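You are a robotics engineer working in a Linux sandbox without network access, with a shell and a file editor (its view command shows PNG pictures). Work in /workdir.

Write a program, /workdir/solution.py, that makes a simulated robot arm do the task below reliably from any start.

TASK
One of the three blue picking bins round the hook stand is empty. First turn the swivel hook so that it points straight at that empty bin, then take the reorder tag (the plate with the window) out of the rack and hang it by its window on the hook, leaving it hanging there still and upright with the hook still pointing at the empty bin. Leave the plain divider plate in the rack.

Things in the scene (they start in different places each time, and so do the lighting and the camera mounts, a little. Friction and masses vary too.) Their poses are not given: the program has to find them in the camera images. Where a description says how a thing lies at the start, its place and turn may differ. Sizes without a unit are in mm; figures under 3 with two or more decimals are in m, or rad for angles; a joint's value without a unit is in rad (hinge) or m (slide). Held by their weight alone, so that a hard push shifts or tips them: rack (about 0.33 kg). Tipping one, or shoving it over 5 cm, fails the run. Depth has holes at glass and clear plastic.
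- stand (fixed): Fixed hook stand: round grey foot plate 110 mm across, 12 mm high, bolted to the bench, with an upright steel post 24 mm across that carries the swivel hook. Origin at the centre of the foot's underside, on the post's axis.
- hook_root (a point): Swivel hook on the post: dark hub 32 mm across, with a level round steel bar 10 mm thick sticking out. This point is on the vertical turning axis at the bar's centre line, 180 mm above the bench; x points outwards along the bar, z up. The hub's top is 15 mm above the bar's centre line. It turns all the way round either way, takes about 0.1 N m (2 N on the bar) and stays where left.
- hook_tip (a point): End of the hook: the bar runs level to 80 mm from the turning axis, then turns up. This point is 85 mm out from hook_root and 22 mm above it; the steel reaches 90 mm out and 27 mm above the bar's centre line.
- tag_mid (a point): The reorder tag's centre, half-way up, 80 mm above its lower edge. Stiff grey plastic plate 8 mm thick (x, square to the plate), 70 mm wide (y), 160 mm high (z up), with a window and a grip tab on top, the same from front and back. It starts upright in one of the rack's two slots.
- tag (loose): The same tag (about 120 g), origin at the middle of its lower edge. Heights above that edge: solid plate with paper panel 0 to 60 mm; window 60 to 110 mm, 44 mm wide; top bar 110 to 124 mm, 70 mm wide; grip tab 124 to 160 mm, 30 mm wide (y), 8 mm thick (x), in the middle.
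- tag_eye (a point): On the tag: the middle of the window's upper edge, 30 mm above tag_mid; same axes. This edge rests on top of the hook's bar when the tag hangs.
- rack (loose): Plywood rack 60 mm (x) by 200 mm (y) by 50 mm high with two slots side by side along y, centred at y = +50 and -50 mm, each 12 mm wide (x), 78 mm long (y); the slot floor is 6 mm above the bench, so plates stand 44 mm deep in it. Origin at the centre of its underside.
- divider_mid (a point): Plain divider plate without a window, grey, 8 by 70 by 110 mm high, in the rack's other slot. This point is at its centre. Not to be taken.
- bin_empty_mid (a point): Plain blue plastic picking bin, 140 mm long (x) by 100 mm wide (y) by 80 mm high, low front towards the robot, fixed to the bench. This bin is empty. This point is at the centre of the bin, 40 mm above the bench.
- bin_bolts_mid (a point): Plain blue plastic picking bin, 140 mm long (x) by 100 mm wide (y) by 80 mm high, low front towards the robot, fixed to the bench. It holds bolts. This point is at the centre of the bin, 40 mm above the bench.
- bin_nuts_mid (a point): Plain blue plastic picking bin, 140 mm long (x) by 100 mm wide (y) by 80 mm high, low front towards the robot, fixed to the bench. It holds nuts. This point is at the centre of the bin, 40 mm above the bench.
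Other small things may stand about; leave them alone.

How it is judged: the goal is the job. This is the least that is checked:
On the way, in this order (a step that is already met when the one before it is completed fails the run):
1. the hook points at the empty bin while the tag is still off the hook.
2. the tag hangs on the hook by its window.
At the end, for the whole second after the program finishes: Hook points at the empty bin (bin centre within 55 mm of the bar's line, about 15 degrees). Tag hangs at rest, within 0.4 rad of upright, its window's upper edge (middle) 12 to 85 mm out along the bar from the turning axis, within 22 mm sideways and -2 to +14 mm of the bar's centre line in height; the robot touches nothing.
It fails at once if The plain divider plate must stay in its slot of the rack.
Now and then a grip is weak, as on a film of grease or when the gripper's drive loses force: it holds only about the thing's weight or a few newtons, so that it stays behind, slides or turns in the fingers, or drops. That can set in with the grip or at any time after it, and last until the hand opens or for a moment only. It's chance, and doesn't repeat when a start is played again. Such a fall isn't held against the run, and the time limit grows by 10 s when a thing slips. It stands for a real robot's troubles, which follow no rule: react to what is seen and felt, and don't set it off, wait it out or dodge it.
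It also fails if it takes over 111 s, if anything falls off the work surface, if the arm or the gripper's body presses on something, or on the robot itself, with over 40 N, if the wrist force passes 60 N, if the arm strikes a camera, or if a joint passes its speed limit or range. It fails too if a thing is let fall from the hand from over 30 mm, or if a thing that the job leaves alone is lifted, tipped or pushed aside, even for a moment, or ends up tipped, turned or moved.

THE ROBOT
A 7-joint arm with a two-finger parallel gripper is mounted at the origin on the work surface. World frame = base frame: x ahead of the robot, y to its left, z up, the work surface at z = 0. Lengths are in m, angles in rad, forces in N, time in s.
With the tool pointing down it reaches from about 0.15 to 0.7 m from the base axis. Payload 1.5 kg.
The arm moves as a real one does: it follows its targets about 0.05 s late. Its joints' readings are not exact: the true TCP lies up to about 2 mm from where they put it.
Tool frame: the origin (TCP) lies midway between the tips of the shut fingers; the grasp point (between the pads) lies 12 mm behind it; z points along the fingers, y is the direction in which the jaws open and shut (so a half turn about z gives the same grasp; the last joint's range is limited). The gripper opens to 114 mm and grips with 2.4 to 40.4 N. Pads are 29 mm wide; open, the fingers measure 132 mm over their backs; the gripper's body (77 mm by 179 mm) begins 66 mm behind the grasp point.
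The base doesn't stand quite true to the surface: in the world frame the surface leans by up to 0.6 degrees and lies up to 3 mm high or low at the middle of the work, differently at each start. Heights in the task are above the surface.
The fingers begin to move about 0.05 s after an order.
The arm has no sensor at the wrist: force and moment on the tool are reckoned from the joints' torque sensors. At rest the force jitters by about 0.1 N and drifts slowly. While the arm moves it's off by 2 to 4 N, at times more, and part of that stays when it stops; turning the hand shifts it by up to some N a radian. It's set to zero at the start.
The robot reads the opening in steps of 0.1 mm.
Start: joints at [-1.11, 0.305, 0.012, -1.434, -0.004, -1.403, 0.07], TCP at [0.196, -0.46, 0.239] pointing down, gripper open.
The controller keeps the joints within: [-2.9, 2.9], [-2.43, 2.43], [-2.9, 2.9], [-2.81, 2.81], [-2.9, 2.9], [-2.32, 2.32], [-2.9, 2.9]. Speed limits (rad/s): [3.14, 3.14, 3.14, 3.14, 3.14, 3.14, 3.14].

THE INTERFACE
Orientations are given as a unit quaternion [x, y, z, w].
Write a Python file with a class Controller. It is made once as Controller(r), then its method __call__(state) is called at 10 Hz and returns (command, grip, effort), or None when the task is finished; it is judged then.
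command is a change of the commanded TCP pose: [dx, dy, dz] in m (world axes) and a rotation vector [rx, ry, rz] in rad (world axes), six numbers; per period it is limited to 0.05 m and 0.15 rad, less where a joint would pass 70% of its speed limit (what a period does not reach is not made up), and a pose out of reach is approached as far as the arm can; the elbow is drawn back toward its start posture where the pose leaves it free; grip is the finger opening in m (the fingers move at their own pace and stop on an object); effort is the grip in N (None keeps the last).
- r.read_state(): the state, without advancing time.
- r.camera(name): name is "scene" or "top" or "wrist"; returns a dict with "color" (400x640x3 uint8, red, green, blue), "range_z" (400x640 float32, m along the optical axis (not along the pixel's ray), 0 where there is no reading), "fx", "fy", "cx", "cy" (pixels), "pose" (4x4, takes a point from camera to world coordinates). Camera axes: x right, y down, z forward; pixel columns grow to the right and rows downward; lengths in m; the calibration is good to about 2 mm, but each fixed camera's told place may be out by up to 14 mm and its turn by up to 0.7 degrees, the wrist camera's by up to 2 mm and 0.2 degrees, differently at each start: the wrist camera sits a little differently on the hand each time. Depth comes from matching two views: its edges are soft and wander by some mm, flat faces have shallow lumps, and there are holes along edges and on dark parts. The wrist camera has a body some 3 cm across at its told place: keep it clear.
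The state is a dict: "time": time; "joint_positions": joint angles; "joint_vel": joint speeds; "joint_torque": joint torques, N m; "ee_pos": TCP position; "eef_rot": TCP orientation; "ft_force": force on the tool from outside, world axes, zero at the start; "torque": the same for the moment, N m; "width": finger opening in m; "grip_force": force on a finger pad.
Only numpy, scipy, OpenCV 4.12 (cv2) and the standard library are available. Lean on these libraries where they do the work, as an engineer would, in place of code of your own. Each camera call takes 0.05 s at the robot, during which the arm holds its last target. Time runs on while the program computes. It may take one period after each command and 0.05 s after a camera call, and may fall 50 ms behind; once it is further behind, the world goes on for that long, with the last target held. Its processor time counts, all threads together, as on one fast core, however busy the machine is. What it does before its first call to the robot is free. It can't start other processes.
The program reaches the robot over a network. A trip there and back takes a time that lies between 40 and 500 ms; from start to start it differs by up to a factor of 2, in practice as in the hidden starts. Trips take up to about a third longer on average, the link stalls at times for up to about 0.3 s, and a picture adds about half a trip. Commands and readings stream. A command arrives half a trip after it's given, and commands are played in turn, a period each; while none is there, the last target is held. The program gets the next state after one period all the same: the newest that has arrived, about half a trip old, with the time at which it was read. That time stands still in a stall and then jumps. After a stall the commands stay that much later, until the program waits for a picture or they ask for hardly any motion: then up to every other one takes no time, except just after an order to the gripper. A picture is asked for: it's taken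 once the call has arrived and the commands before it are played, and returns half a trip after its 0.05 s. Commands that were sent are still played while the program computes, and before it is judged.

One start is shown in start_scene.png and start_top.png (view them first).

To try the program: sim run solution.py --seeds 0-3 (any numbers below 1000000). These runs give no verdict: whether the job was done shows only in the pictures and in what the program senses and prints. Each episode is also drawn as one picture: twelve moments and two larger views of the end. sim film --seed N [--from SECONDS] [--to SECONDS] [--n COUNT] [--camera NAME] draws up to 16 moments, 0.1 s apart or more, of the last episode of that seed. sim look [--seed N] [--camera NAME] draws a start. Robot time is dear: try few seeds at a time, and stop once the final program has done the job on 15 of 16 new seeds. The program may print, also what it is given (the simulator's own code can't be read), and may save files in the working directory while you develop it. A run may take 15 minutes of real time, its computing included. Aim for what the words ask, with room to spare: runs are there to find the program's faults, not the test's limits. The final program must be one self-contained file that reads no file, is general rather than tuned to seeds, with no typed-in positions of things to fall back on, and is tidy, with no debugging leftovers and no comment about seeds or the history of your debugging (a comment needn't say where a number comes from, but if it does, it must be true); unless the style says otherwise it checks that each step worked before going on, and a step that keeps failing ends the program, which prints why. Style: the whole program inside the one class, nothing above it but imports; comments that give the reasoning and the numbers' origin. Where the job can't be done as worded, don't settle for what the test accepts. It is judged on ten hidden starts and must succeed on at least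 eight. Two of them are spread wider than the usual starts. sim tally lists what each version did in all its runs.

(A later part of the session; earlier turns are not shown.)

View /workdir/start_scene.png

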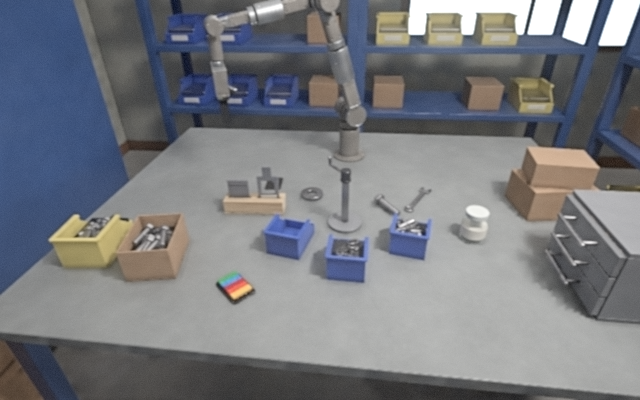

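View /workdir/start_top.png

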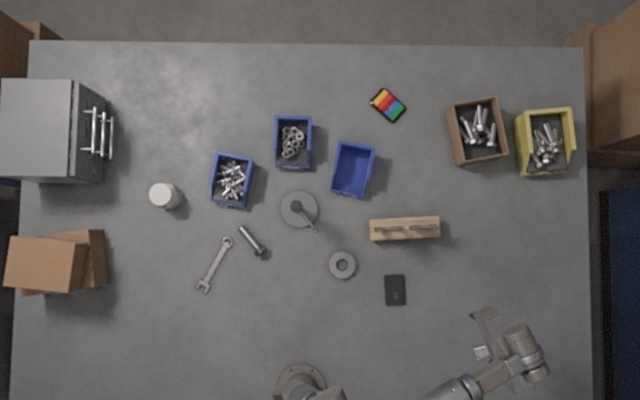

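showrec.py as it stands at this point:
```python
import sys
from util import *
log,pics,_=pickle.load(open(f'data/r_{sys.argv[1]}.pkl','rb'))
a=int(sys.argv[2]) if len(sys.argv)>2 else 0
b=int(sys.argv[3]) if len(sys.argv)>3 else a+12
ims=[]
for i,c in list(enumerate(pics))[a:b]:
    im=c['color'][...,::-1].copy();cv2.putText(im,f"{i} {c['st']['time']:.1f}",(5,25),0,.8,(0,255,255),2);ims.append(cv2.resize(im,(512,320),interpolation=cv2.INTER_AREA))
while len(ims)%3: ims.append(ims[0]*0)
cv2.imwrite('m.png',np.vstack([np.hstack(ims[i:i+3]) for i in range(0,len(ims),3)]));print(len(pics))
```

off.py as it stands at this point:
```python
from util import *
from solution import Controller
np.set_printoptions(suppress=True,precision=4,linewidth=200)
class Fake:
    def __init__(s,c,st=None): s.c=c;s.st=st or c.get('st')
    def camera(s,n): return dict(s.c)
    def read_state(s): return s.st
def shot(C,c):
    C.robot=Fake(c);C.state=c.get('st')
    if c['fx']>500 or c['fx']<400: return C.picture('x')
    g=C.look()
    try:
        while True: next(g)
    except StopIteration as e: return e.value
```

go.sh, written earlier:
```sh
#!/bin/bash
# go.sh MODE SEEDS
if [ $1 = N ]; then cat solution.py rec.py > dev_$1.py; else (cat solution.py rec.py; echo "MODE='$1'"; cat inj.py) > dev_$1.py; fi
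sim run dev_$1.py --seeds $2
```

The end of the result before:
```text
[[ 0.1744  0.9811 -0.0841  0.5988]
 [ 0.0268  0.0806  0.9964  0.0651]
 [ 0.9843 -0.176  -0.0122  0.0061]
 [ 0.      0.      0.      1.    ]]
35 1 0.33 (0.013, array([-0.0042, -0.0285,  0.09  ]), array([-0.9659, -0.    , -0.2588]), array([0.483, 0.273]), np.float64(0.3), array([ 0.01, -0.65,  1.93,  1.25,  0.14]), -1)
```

```bash
cd /workdir; ./go.sh C 11-13; ./go.sh A 14-15; ./go.sh D 16
```

```text
seed 11: ran (47.54 s, 4.86 s of it while the program computed)
  peaks (forces smoothed over 0.04 s; joint_speed as a share of its limit): {'wrist_N': 4.93, 'joint_speed': 0.43}
  printed:
     17.5 s  the hook points at the empty bin, -1.3 deg off
     25.4 s  the tag is in the hand
     28.0 s  INJECT
     28.9 s  the tag has slipped out of the hand
     45.3 s  giving up: the tag is nowhere to be seen
    saved 13
seed 12: ran (101.31 s, 1.34 s of it while the program computed)
  peaks (forces smoothed over 0.04 s; joint_speed as a share of its limit): {'wrist_N': 15.15, 'joint_speed': 0.72}
  printed:
     15.8 s  the hook points at the empty bin, -0.5 deg off
     23.4 s  the tag is in the hand
     28.2 s  INJECT
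     29.9 s  the tag has slipped out of the hand
     32.2 s  the tag has fallen and leans 90 deg from upright
     59.8 s  the tag is set down upright
     78.1 s  the hook points at the empty bin, +0.7 deg off
     86.3 s  the tag is in the hand
     99.8 s  done: the tag hangs still, hook +0.2 deg off the bin
    saved 14
seed 13: ran (36.38 s, 0.28 s of it while the program computed)
  peaks (forces smoothed over 0.04 s; joint_speed as a share of its limit): {'wrist_N': 6.72, 'joint_speed': 0.72}
  printed:
     12.0 s  the hook points at the empty bin, -0.7 deg off
     20.0 s  the tag is in the hand
     23.7 s  INJECT
     34.9 s  done: the tag hangs still, hook +0.6 deg off the bin
    saved 12
seed 11 drawn, picture: /workdir/pics/film_18_11.png
seed 12 drawn, picture: /workdir/pics/film_18_12.png
seed 13 drawn, picture: /workdir/pics/film_18_13.png
3 run
seed 14: ran (66.46 s, 1.17 s of it while the program computed)
  peaks (forces smoothed over 0.04 s; joint_speed as a share of its limit): {'wrist_N': 12.02, 'joint_speed': 0.45}
  printed:
     11.0 s  the hook points at the empty bin, -1.1 deg off
     18.6 s  the tag is in the hand
     19.0 s  INJECT
     20.1 s  the tag has slipped out of the hand
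     22.4 s  the tag has fallen and leans 18 deg from upright
     41.4 s  the tag is set down upright
     50.8 s  the tag is in the hand
     65.0 s  done: the tag hangs still, hook -2.3 deg off the bin
    saved 16
seed 15: ran (53.98 s, 0.44 s of it while the program computed)
  peaks (forces smoothed over 0.04 s; joint_speed as a share of its limit): {'wrist_N': 6.92, 'joint_speed': 0.76}
  printed:
     10.9 s  the hook points at the empty bin, -1.0 deg off
     18.3 s  the tag is in the hand
     18.8 s  INJECT
     19.8 s  the tag has slipped out of the hand
     27.4 s  the tag is in the hand
     47.2 s  the hook points at the empty bin, +0.4 deg off
     52.5 s  done: the tag hangs still, hook +0.4 deg off the bin
    saved 15
seed 14 drawn, picture: /workdir/pics/film_20_14.png
seed 15 drawn, picture: /workdir/pics/film_20_15.png
2 run
seed 16: ran (66.99 s, 2.32 s of it while the program computed)
  peaks (forces smoothed over 0.04 s; joint_speed as a share of its limit): {'wrist_N': 9.1, 'joint_speed': 0.42}
  printed:
     10.6 s  the hook points at the empty bin, -2.3 deg off
     17.5 s  the tag is in the hand
     21.8 s  INJECT
     23.2 s  the tag has slipped out of the hand
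     38.6 s  the tag is in the hand
     60.2 s  the hook points at the empty bin, -0.3 deg off
     65.5 s  done: the tag hangs still, hook -0.3 deg off the bin
    saved 17
seed 16 drawn, picture: /workdir/pics/film_21_16.png
1 run
```

```bash
cd /workdir; python3 showrec.py 13 10 19; cp m.png m1.png; python3 showrec.py 15 8 20; cp m.png m2.png;python3 showrec.py 17 9 27; cp m.png m3.png
```

View /workdir/m1.png

View /workdir/m2.png

View /workdir/m3.png

```text
18
21
27
```

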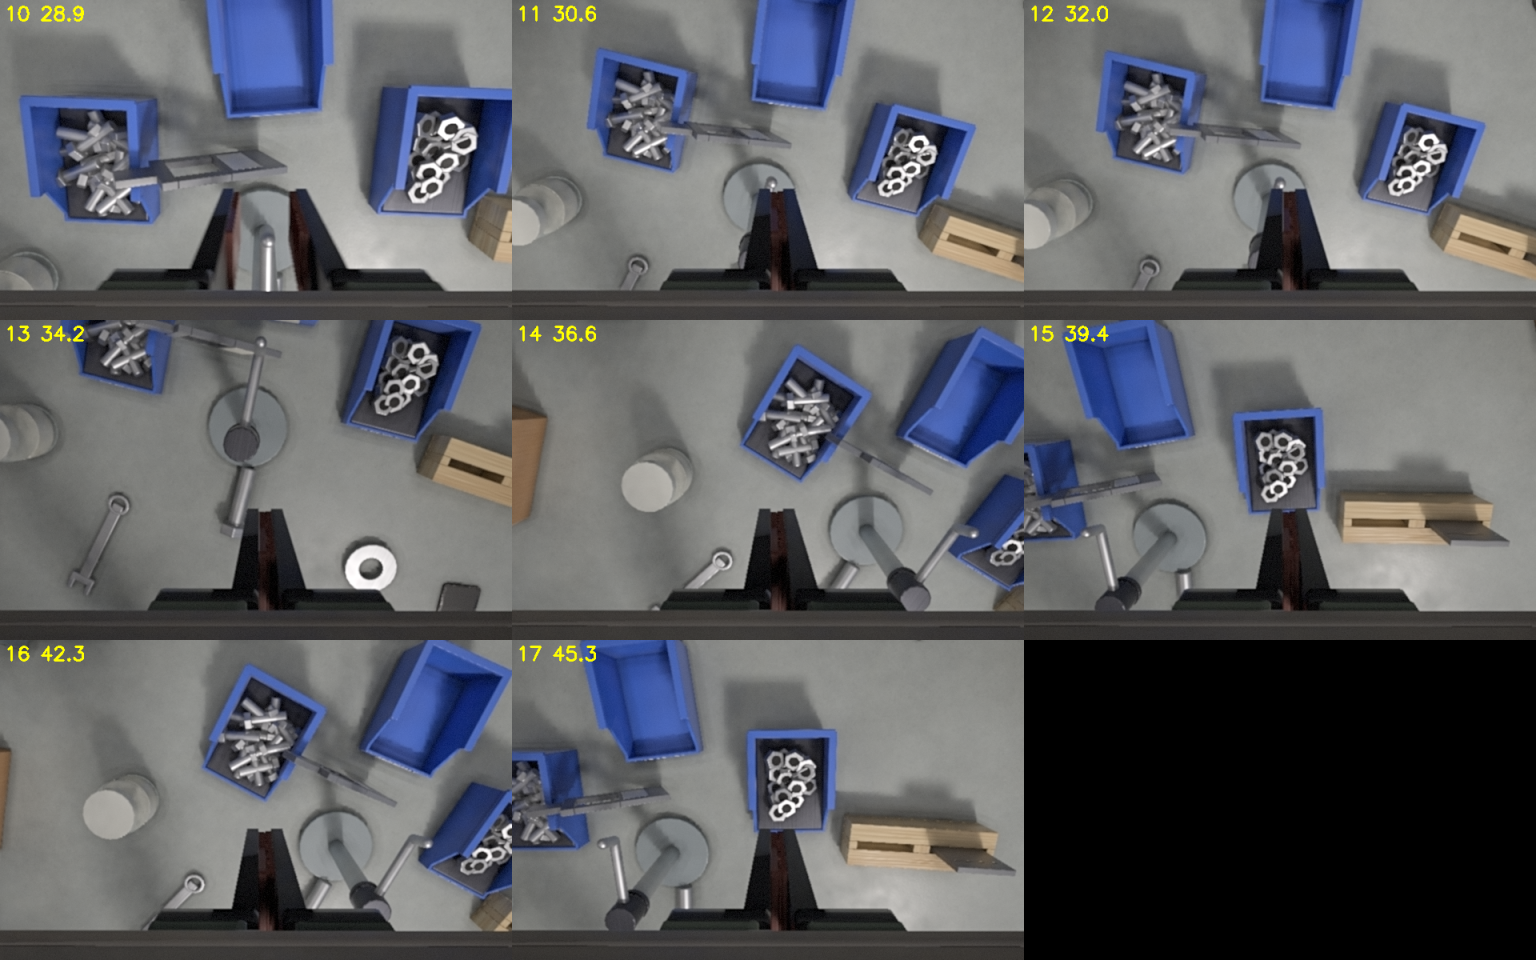

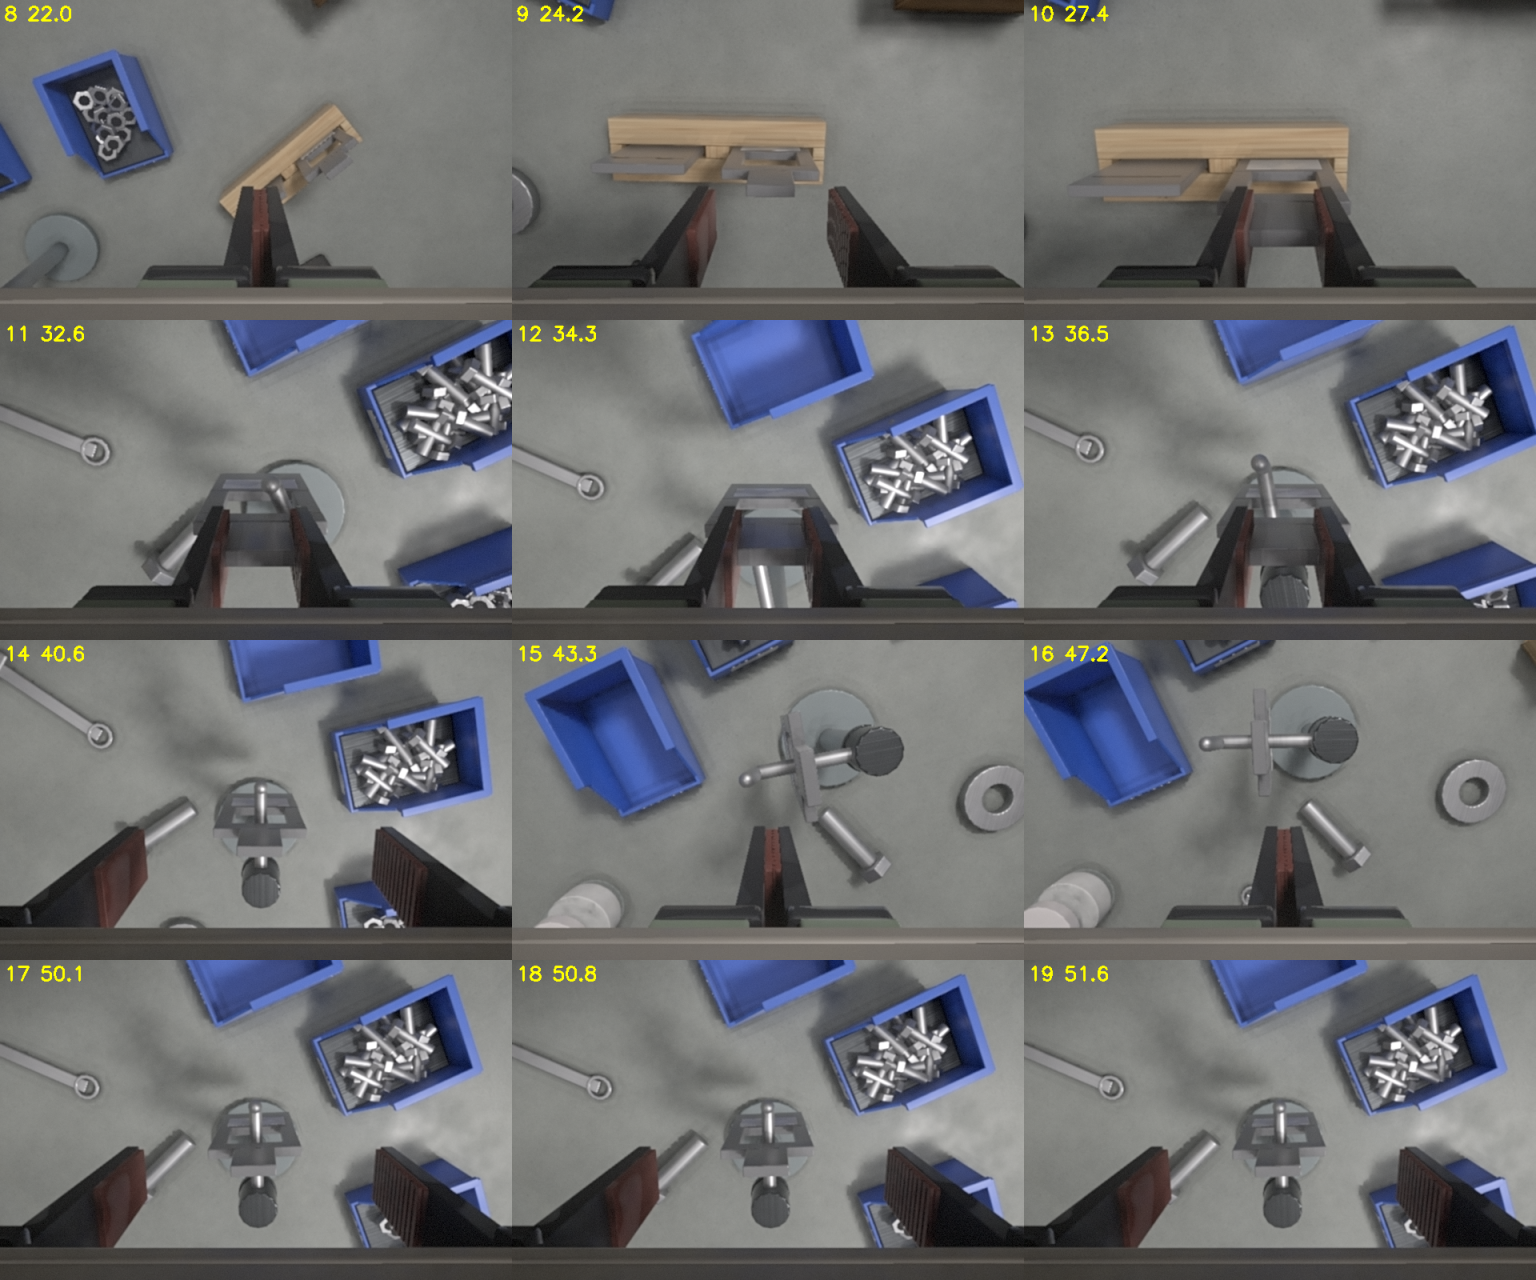

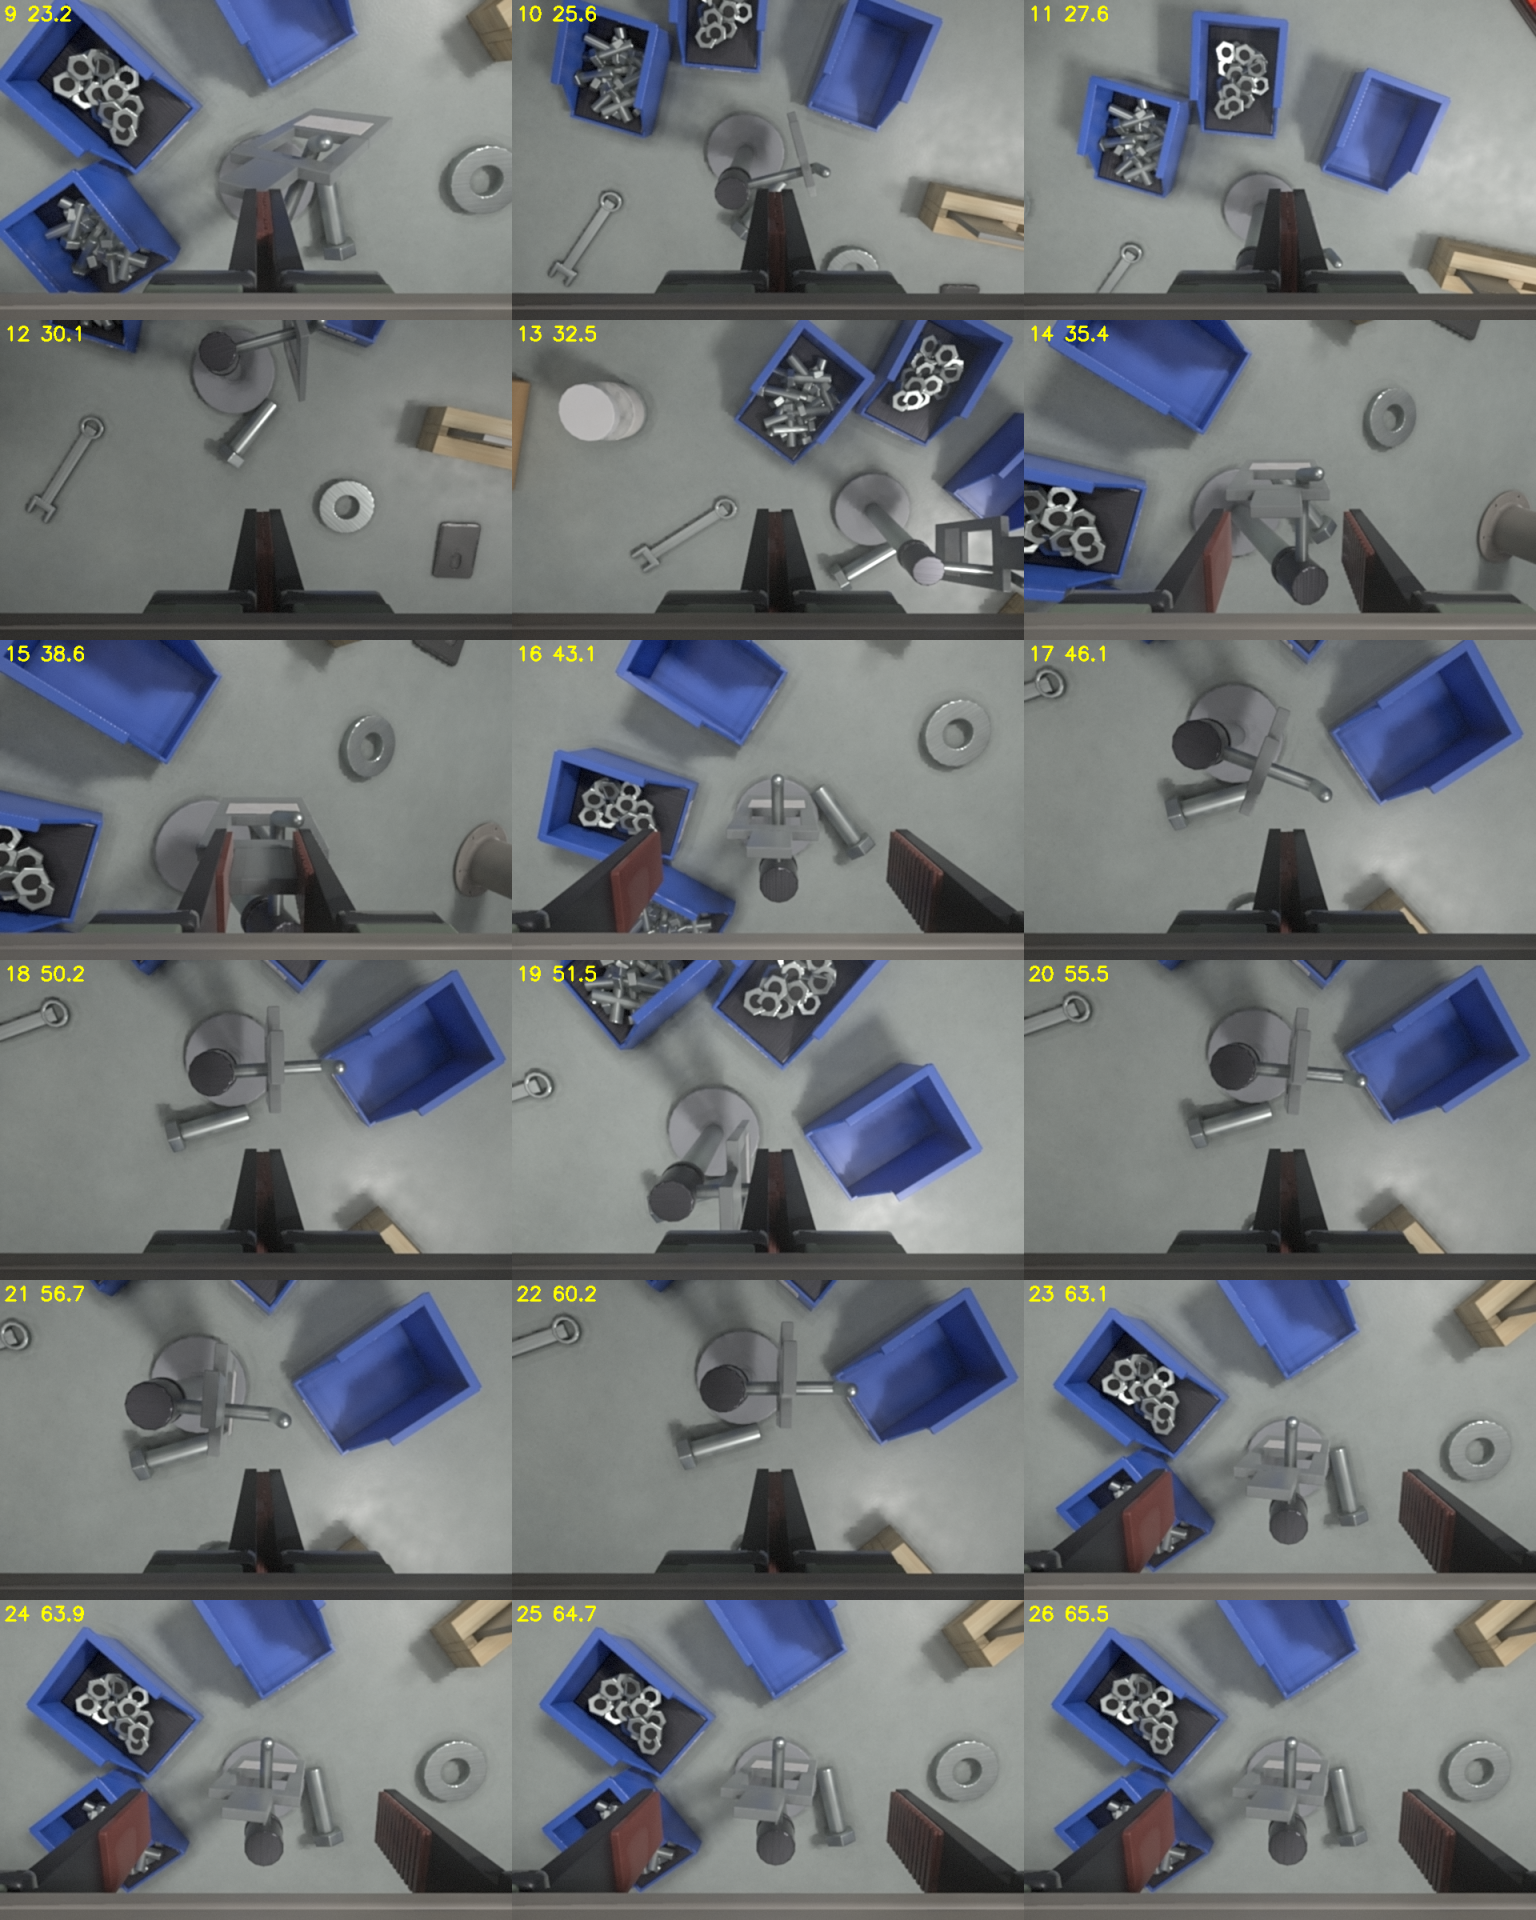

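```bash
cd /workdir; cat > t9.py <<'E'
from off import *
C=Controller(None)
log,p,m=pickle.load(open(f'data/r_15.pkl','rb'));print(m['hook'][:3,3])
for st,T,j in log:
    C.state=st
    if 27.5<st['time']<33: print(round(st['time'],2),C.coordinates(T)[[0,1,2,5]],C.coordinates(C.tool())[[0,1,2,5]],st['joint_vel'].round(1),st['joint_positions'].round(1))
for k in (12,14):
    log,p,m=pickle.load(open(f'data/r_{k}.pkl','rb'))
    print(k,[(round(l[0]['time'],1),int(abs(l[0]['joint_vel']).argmax())) for l in log if abs(l[0]['joint_vel']).max()>1.7],[round(c['st']['time'],1) for c in p])
E
python3 t9.py;  python3 showrec.py 14 11 29; cp m.png m1.png;python3 showrec.py 16 7 19
```

View /workdir/m1.png

View /workdir/m.png

```text
[0.5362 0.0469 0.179 ]
27.55 [ 0.4968 -0.3636  0.164   0.1964] [ 0.4969 -0.3636  0.151   0.1965] [-0. -0. -0. -0.  0.  0.  0.] [-0.6  0.6  0.1 -1.2 -0.  -1.3 -0.8]
27.62 [ 0.4968 -0.3636  0.177   0.1964] [ 0.4969 -0.3636  0.1511  0.1966] [ 0. -0.  0. -0. -0. -0.  0.] [-0.6  0.6  0.1 -1.2 -0.  -1.3 -0.8]
27.69 [ 0.4968 -0.3636  0.1944  0.1964] [ 0.4969 -0.3635  0.1511  0.1966] [-0.  0.  0.  0.  0. -0.  0.] [-0.6  0.6  0.1 -1.2 -0.  -1.3 -0.8]
27.85 [ 0.4968 -0.3636  0.2118  0.1964] [ 0.4965 -0.3636  0.1577  0.1962] [-0.  -0.   0.   0.1 -0.  -0.2 -0. ] [-0.6  0.6  0.1 -1.2 -0.  -1.4 -0.8]
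27.95 [ 0.4968 -0.3636  0.2292  0.1964] [ 0.4972 -0.3637  0.1656  0.1969] [-0.  -0.   0.   0.1  0.  -0.2  0. ] [-0.6  0.6  0.1 -1.2 -0.  -1.4 -0.8]
28.04 [ 0.4968 -0.3636  0.2422  0.1964] [ 0.4967 -0.3625  0.1751  0.1981] [ 0.  -0.1  0.   0.3 -0.  -0.4  0. ] [-0.6  0.6  0.1 -1.2 -0.  -1.4 -0.8]
28.1 [ 0.4968 -0.3636  0.2509  0.1964] [ 0.4968 -0.3616  0.1847  0.1994] [-0.  -0.1  0.   0.4 -0.  -0.4 -0. ] [-0.6  0.6  0.1 -1.1 -0.  -1.4 -0.8]
28.25 [ 0.4968 -0.3636  0.2552  0.1964] [ 0.4977 -0.362   0.2117  0.2001] [-0.  -0.   0.   0.4 -0.  -0.4  0. ] [-0.6  0.6  0.1 -1.1 -0.  -1.5 -0.7]
28.35 [ 0.5027 -0.362   0.2552  0.201 ] [ 0.4983 -0.3623  0.2291  0.2002] [-0.  -0.   0.   0.4 -0.  -0.4  0. ] [-0.6  0.6  0.1 -1.  -0.  -1.5 -0.7]
28.45 [ 0.5146 -0.3589  0.2552  0.2102] [ 0.4983 -0.3623  0.2427  0.2002] [-0.  -0.   0.   0.3 -0.  -0.3  0. ] [-0.6  0.6  0.1 -1.  -0.  -1.6 -0.7]
28.55 [ 0.5323 -0.3541  0.2552  0.2239] [ 0.4981 -0.3624  0.2515  0.1996] [-0.  -0.   0.   0.2 -0.  -0.2  0. ] [-0.6  0.6  0.1 -1.  -0.  -1.6 -0.7]
28.66 [ 0.556  -0.3478  0.2552  0.2423] [ 0.4976 -0.3627  0.2564  0.1983] [-0.   0.   0.   0.1 -0.  -0.1  0. ] [-0.6  0.6  0.1 -1.  -0.  -1.6 -0.7]
28.71 [ 0.5792 -0.3404  0.2552  0.2609] [ 0.4975 -0.3627  0.2589  0.1973] [ 0.   0.1  0.   0.2 -0.  -0.2  0. ] [-0.6  0.6  0.1 -1.  -0.  -1.6 -0.7]
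28.83 [ 0.601  -0.3294  0.2552  0.2801] [ 0.5074 -0.3651  0.2598  0.1972] [ 0.1  0.2  0.1  0.4 -0.  -0.1  0.1] [-0.6  0.6  0.1 -0.9 -0.1 -1.6 -0.7]
28.93 [ 0.6229 -0.3184  0.2552  0.2994] [ 0.523  -0.3598  0.2598  0.2104] [ 0.2  0.4  0.2  0.6 -0.1 -0.2  0.1] [-0.6  0.6  0.1 -0.9 -0.1 -1.6 -0.7]
29.02 [ 0.6444 -0.3068  0.2552  0.3188] [ 0.5457 -0.3527  0.2599  0.2305] [ 0.3  0.5  0.2  0.9 -0.2 -0.3  0.1] [-0.6  0.7  0.2 -0.8 -0.1 -1.7 -0.7]
29.15 [ 0.6635 -0.2916  0.2552  0.3391] [ 0.5775 -0.3433  0.2595  0.2562] [ 0.3  0.5  0.2  1.  -0.2 -0.4  0.1] [-0.6  0.7  0.2 -0.7 -0.1 -1.7 -0.7]
29.24 [ 0.6826 -0.2763  0.2552  0.3593] [ 0.5968 -0.3339  0.2594  0.2731] [ 0.3  0.6  0.2  1.1 -0.2 -0.6  0.1] [-0.5  0.8  0.2 -0.6 -0.1 -1.8 -0.7]
29.32 [ 0.7011 -0.2604  0.2552  0.3798] [ 0.614  -0.3248  0.26    0.2887] [ 0.3  0.6  0.2  1.2 -0.3 -0.6  0.1] [-0.5  0.8  0.2 -0.5 -0.2 -1.8 -0.7]
29.43 [ 0.7167 -0.2415  0.2552  0.4012] [ 0.6381 -0.3134  0.2609  0.308 ] [ 0.4  0.9  0.7  1.8 -0.8 -0.8  0. ] [-0.5  0.9  0.3 -0.3 -0.2 -1.9 -0.7]
29.55 [ 0.7322 -0.2226  0.2552  0.4225] [ 0.66   -0.2938  0.2578  0.337 ] [ 0.3  0.3  2.1  0.6 -2.2 -0.4  0.1] [-0.4  1.   0.4 -0.1 -0.4 -2.  -0.7]
29.61 [ 0.7461 -0.2026  0.2552  0.4444] [ 0.6665 -0.2819  0.2514  0.3499] [-0.1 -0.   2.2 -0.2 -2.1 -0.1  0. ] [-0.4  1.   0.6 -0.1 -0.5 -2.  -0.7]
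29.75 [ 0.7574 -0.1809  0.2552  0.467 ] [ 0.6686 -0.2819  0.2414  0.3381] [-0.3  0.   2.2 -0.3 -2.  -0.1  0.2] [-0.5  1.   0.9 -0.2 -0.8 -2.  -0.6]
29.86 [ 0.7687 -0.1591  0.2552  0.4896] [ 0.6748 -0.275   0.2393  0.3413] [-0.2  0.   2.2 -0.3 -1.7 -0.1  0.2] [-0.5  1.   1.1 -0.2 -1.  -2.1 -0.6]
29.95 [ 0.7764 -0.136   0.2552  0.5132] [ 0.683  -0.2591  0.2398  0.361 ] [-0.1  0.1  2.1 -0.2 -1.9 -0.2  0.1] [-0.5  1.   1.3 -0.2 -1.2 -2.1 -0.6]
30.05 [ 0.7828 -0.1124  0.2552  0.5372] [ 0.6924 -0.2408  0.2383  0.379 ] [ 0.1  0.1  1.4 -0.1 -1.3 -0.1  0.1] [-0.5  1.   1.5 -0.2 -1.4 -2.1 -0.6]
30.13 [ 0.788  -0.0886  0.2552  0.5616] [ 0.7    -0.2226  0.2373  0.397 ] [ 0.3  0.1  0.8 -0.  -0.8 -0.1  0.1] [-0.5  1.   1.6 -0.2 -1.4 -2.1 -0.6]
30.26 [ 0.7892 -0.0642  0.2552  0.5871] [ 0.7108 -0.1932  0.2355  0.427 ] [ 0.3  0.1  0.3  0.  -0.3 -0.   0.1] [-0.4  1.1  1.7 -0.2 -1.5 -2.1 -0.6]
30.35 [ 0.7904 -0.0397  0.2552  0.6126] [ 0.7173 -0.1708  0.2349  0.4493] [ 0.4  0.   0.1  0.1 -0.1  0.   0.1] [-0.4  1.1  1.7 -0.2 -1.5 -2.1 -0.6]
30.43 [ 0.7869 -0.0155  0.2552  0.6397] [ 0.7222 -0.1501  0.2346  0.4676] [ 0.3  0.   0.1  0.  -0.1  0.   0.1] [-0.4  1.1  1.7 -0.2 -1.6 -2.1 -0.6]
30.56 [0.7828 0.0086 0.2552 0.6669] [ 0.7278 -0.1213  0.2335  0.5028] [ 0.8 -0.  -1.3  1.1  0.9  0.1 -0.9] [-0.3  1.1  1.7 -0.2 -1.5 -2.1 -0.6]
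30.66 [0.775  0.0317 0.2552 0.6955] [ 0.7288 -0.1023  0.2278  0.5217] [ 0.9 -0.  -1.1  0.7  0.7  0.1 -0.4] [-0.2  1.1  1.5 -0.1 -1.5 -2.1 -0.6]
30.73 [0.7657 0.0543 0.2552 0.7248] [ 0.7307 -0.0765  0.2285  0.5467] [ 0.7  0.  -0.9  0.5  0.9  0.  -0.5] [-0.2  1.1  1.5 -0.1 -1.4 -2.1 -0.6]
30.85 [0.7532 0.0752 0.2552 0.7554] [ 0.7277 -0.0442  0.2327  0.5855] [ 0.8  0.  -0.7  0.9  0.1 -0.2 -0.4] [-0.1  1.1  1.4  0.  -1.4 -2.1 -0.7]
30.91 [0.7391 0.0951 0.2552 0.7869] [ 0.7239 -0.03    0.234   0.6005] [ 0.7  0.1 -0.5  0.8  0.1 -0.  -0.4] [-0.   1.1  1.3  0.1 -1.4 -2.1 -0.7]
31.05 [0.7218 0.1123 0.2552 0.8202] [0.7164 0.0031 0.2342 0.6425] [ 0.8  0.1 -0.4  0.9 -0.1 -0.2 -0.5] [ 0.1  1.1  1.3  0.2 -1.4 -2.1 -0.8]
31.13 [0.7034 0.1284 0.2552 0.8542] [0.7074 0.0226 0.2341 0.668 ] [ 0.7  0.1 -0.4  0.9 -0.1 -0.1 -0.5] [ 0.2  1.1  1.2  0.3 -1.4 -2.1 -0.8]
31.23 [0.6817 0.1398 0.2552 0.8911] [0.6978 0.0437 0.2338 0.6994] [ 0.7  0.1 -0.4  0.9 -0.2 -0.1 -0.6] [ 0.2  1.1  1.2  0.4 -1.4 -2.1 -0.9]
31.35 [0.6593 0.1491 0.2552 0.9292] [0.6805 0.0673 0.2335 0.7376] [ 0.7  0.1 -0.3  0.9 -0.2 -0.1 -0.6] [ 0.3  1.1  1.2  0.5 -1.4 -2.2 -0.9]
31.45 [0.6355 0.1548 0.2552 0.9695] [0.664  0.0847 0.233  0.7727] [ 0.7  0.1 -0.3  0.9 -0.3 -0.2 -0.7] [ 0.4  1.1  1.1  0.6 -1.4 -2.2 -1. ]
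31.53 [0.6111 0.155  0.2552 1.0132] [0.6484 0.0982 0.2328 0.8017] [ 0.7  0.1 -0.3  0.9 -0.3 -0.1 -0.7] [ 0.4  1.1  1.1  0.6 -1.5 -2.2 -1.1]
31.65 [0.5974 0.1513 0.2499 1.0343] [0.6237 0.1127 0.2322 0.8465] [ 0.6  0.1 -0.3  0.9 -0.3 -0.2 -0.8] [ 0.5  1.2  1.1  0.8 -1.5 -2.2 -1.2]
31.73 [0.5936 0.1449 0.2401 1.0343] [0.6051 0.1205 0.232  0.8776] [ 0.6  0.1 -0.3  0.9 -0.4 -0.1 -0.9] [ 0.6  1.2  1.1  0.8 -1.5 -2.2 -1.2]
31.83 [0.5917 0.1418 0.2352 1.0343] [0.5816 0.127  0.2315 0.9175] [ 0.5  0.1 -0.3  0.9 -0.4 -0.1 -0.9] [ 0.6  1.2  1.   0.9 -1.6 -2.2 -1.3]
31.95 [0.5917 0.1418 0.2352 1.0343] [0.5549 0.1276 0.2309 0.9644] [ 0.4  0.1 -0.2  0.9 -0.4 -0.  -1. ] [ 0.7  1.2  1.   1.  -1.6 -2.2 -1.4]
32.05 [0.5917 0.1418 0.2352 1.0343] [0.5399 0.1235 0.2264 0.9845] [ 0.1  0.2 -0.1  0.5 -0.2 -0.1 -0.5] [ 0.7  1.2  1.   1.1 -1.7 -2.3 -1.5]
32.14 [0.5917 0.1418 0.2352 1.0343] [0.535  0.1185 0.2176 0.9875] [-0.   0.2  0.   0.3 -0.1  0.1 -0.3] [ 0.7  1.2  1.   1.1 -1.7 -2.2 -1.5]
32.25 [0.535  0.1146 0.2118 0.9891] [0.5332 0.1118 0.2111 0.9814] [-0.   0.1 -0.   0.1 -0.1  0.  -0. ] [ 0.7  1.2  1.   1.2 -1.7 -2.2 -1.6]
32.76 [0.5392 0.1166 0.2136 0.9924] [0.533 0.114 0.211 0.988] [ 0.  0. -0. -0. -0.  0.  0.] [ 0.7  1.2  1.   1.2 -1.7 -2.2 -1.6]
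32.86 [0.5455 0.1196 0.2162 0.9974] [0.5329 0.1143 0.211  0.9885] [ 0.  0. -0. -0.  0. -0.  0.] [ 0.7  1.2  1.   1.1 -1.7 -2.2 -1.6]
32.96 [0.5539 0.1236 0.2196 1.0041] [0.5331 0.1149 0.2112 0.988 ] [ 0.  -0.  -0.  -0.1  0.  -0.   0.1] [ 0.7  1.2  1.   1.1 -1.7 -2.2 -1.6]
12 [(22.3, 2), (22.4, 2), (22.5, 2), (22.6, 2), (22.7, 2)] [0.3, 4.1, 4.8, 6.4, 12.0, 15.1, 16.6, 20.0, 24.7, 26.1, 28.4, 32.4, 33.2, 34.0, 34.9]
14 [(25.4, 3), (25.5, 4), (25.6, 2), (25.7, 2), (25.8, 2), (25.9, 2)] [0.2, 3.7, 4.5, 6.1, 11.0, 12.1, 15.8, 18.8, 20.2, 23.4, 29.1, 29.9, 32.2, 34.4, 40.0, 41.4, 44.1, 47.6, 53.2, 54.7, 57.2, 64.9, 67.9, 73.2, 74.3, 78.1, 81.6, 82.9, 86.3, 89.3, 91.5, 95.6, 96.3, 97.1, 98.0, 98.9, 99.8]
37
24
```

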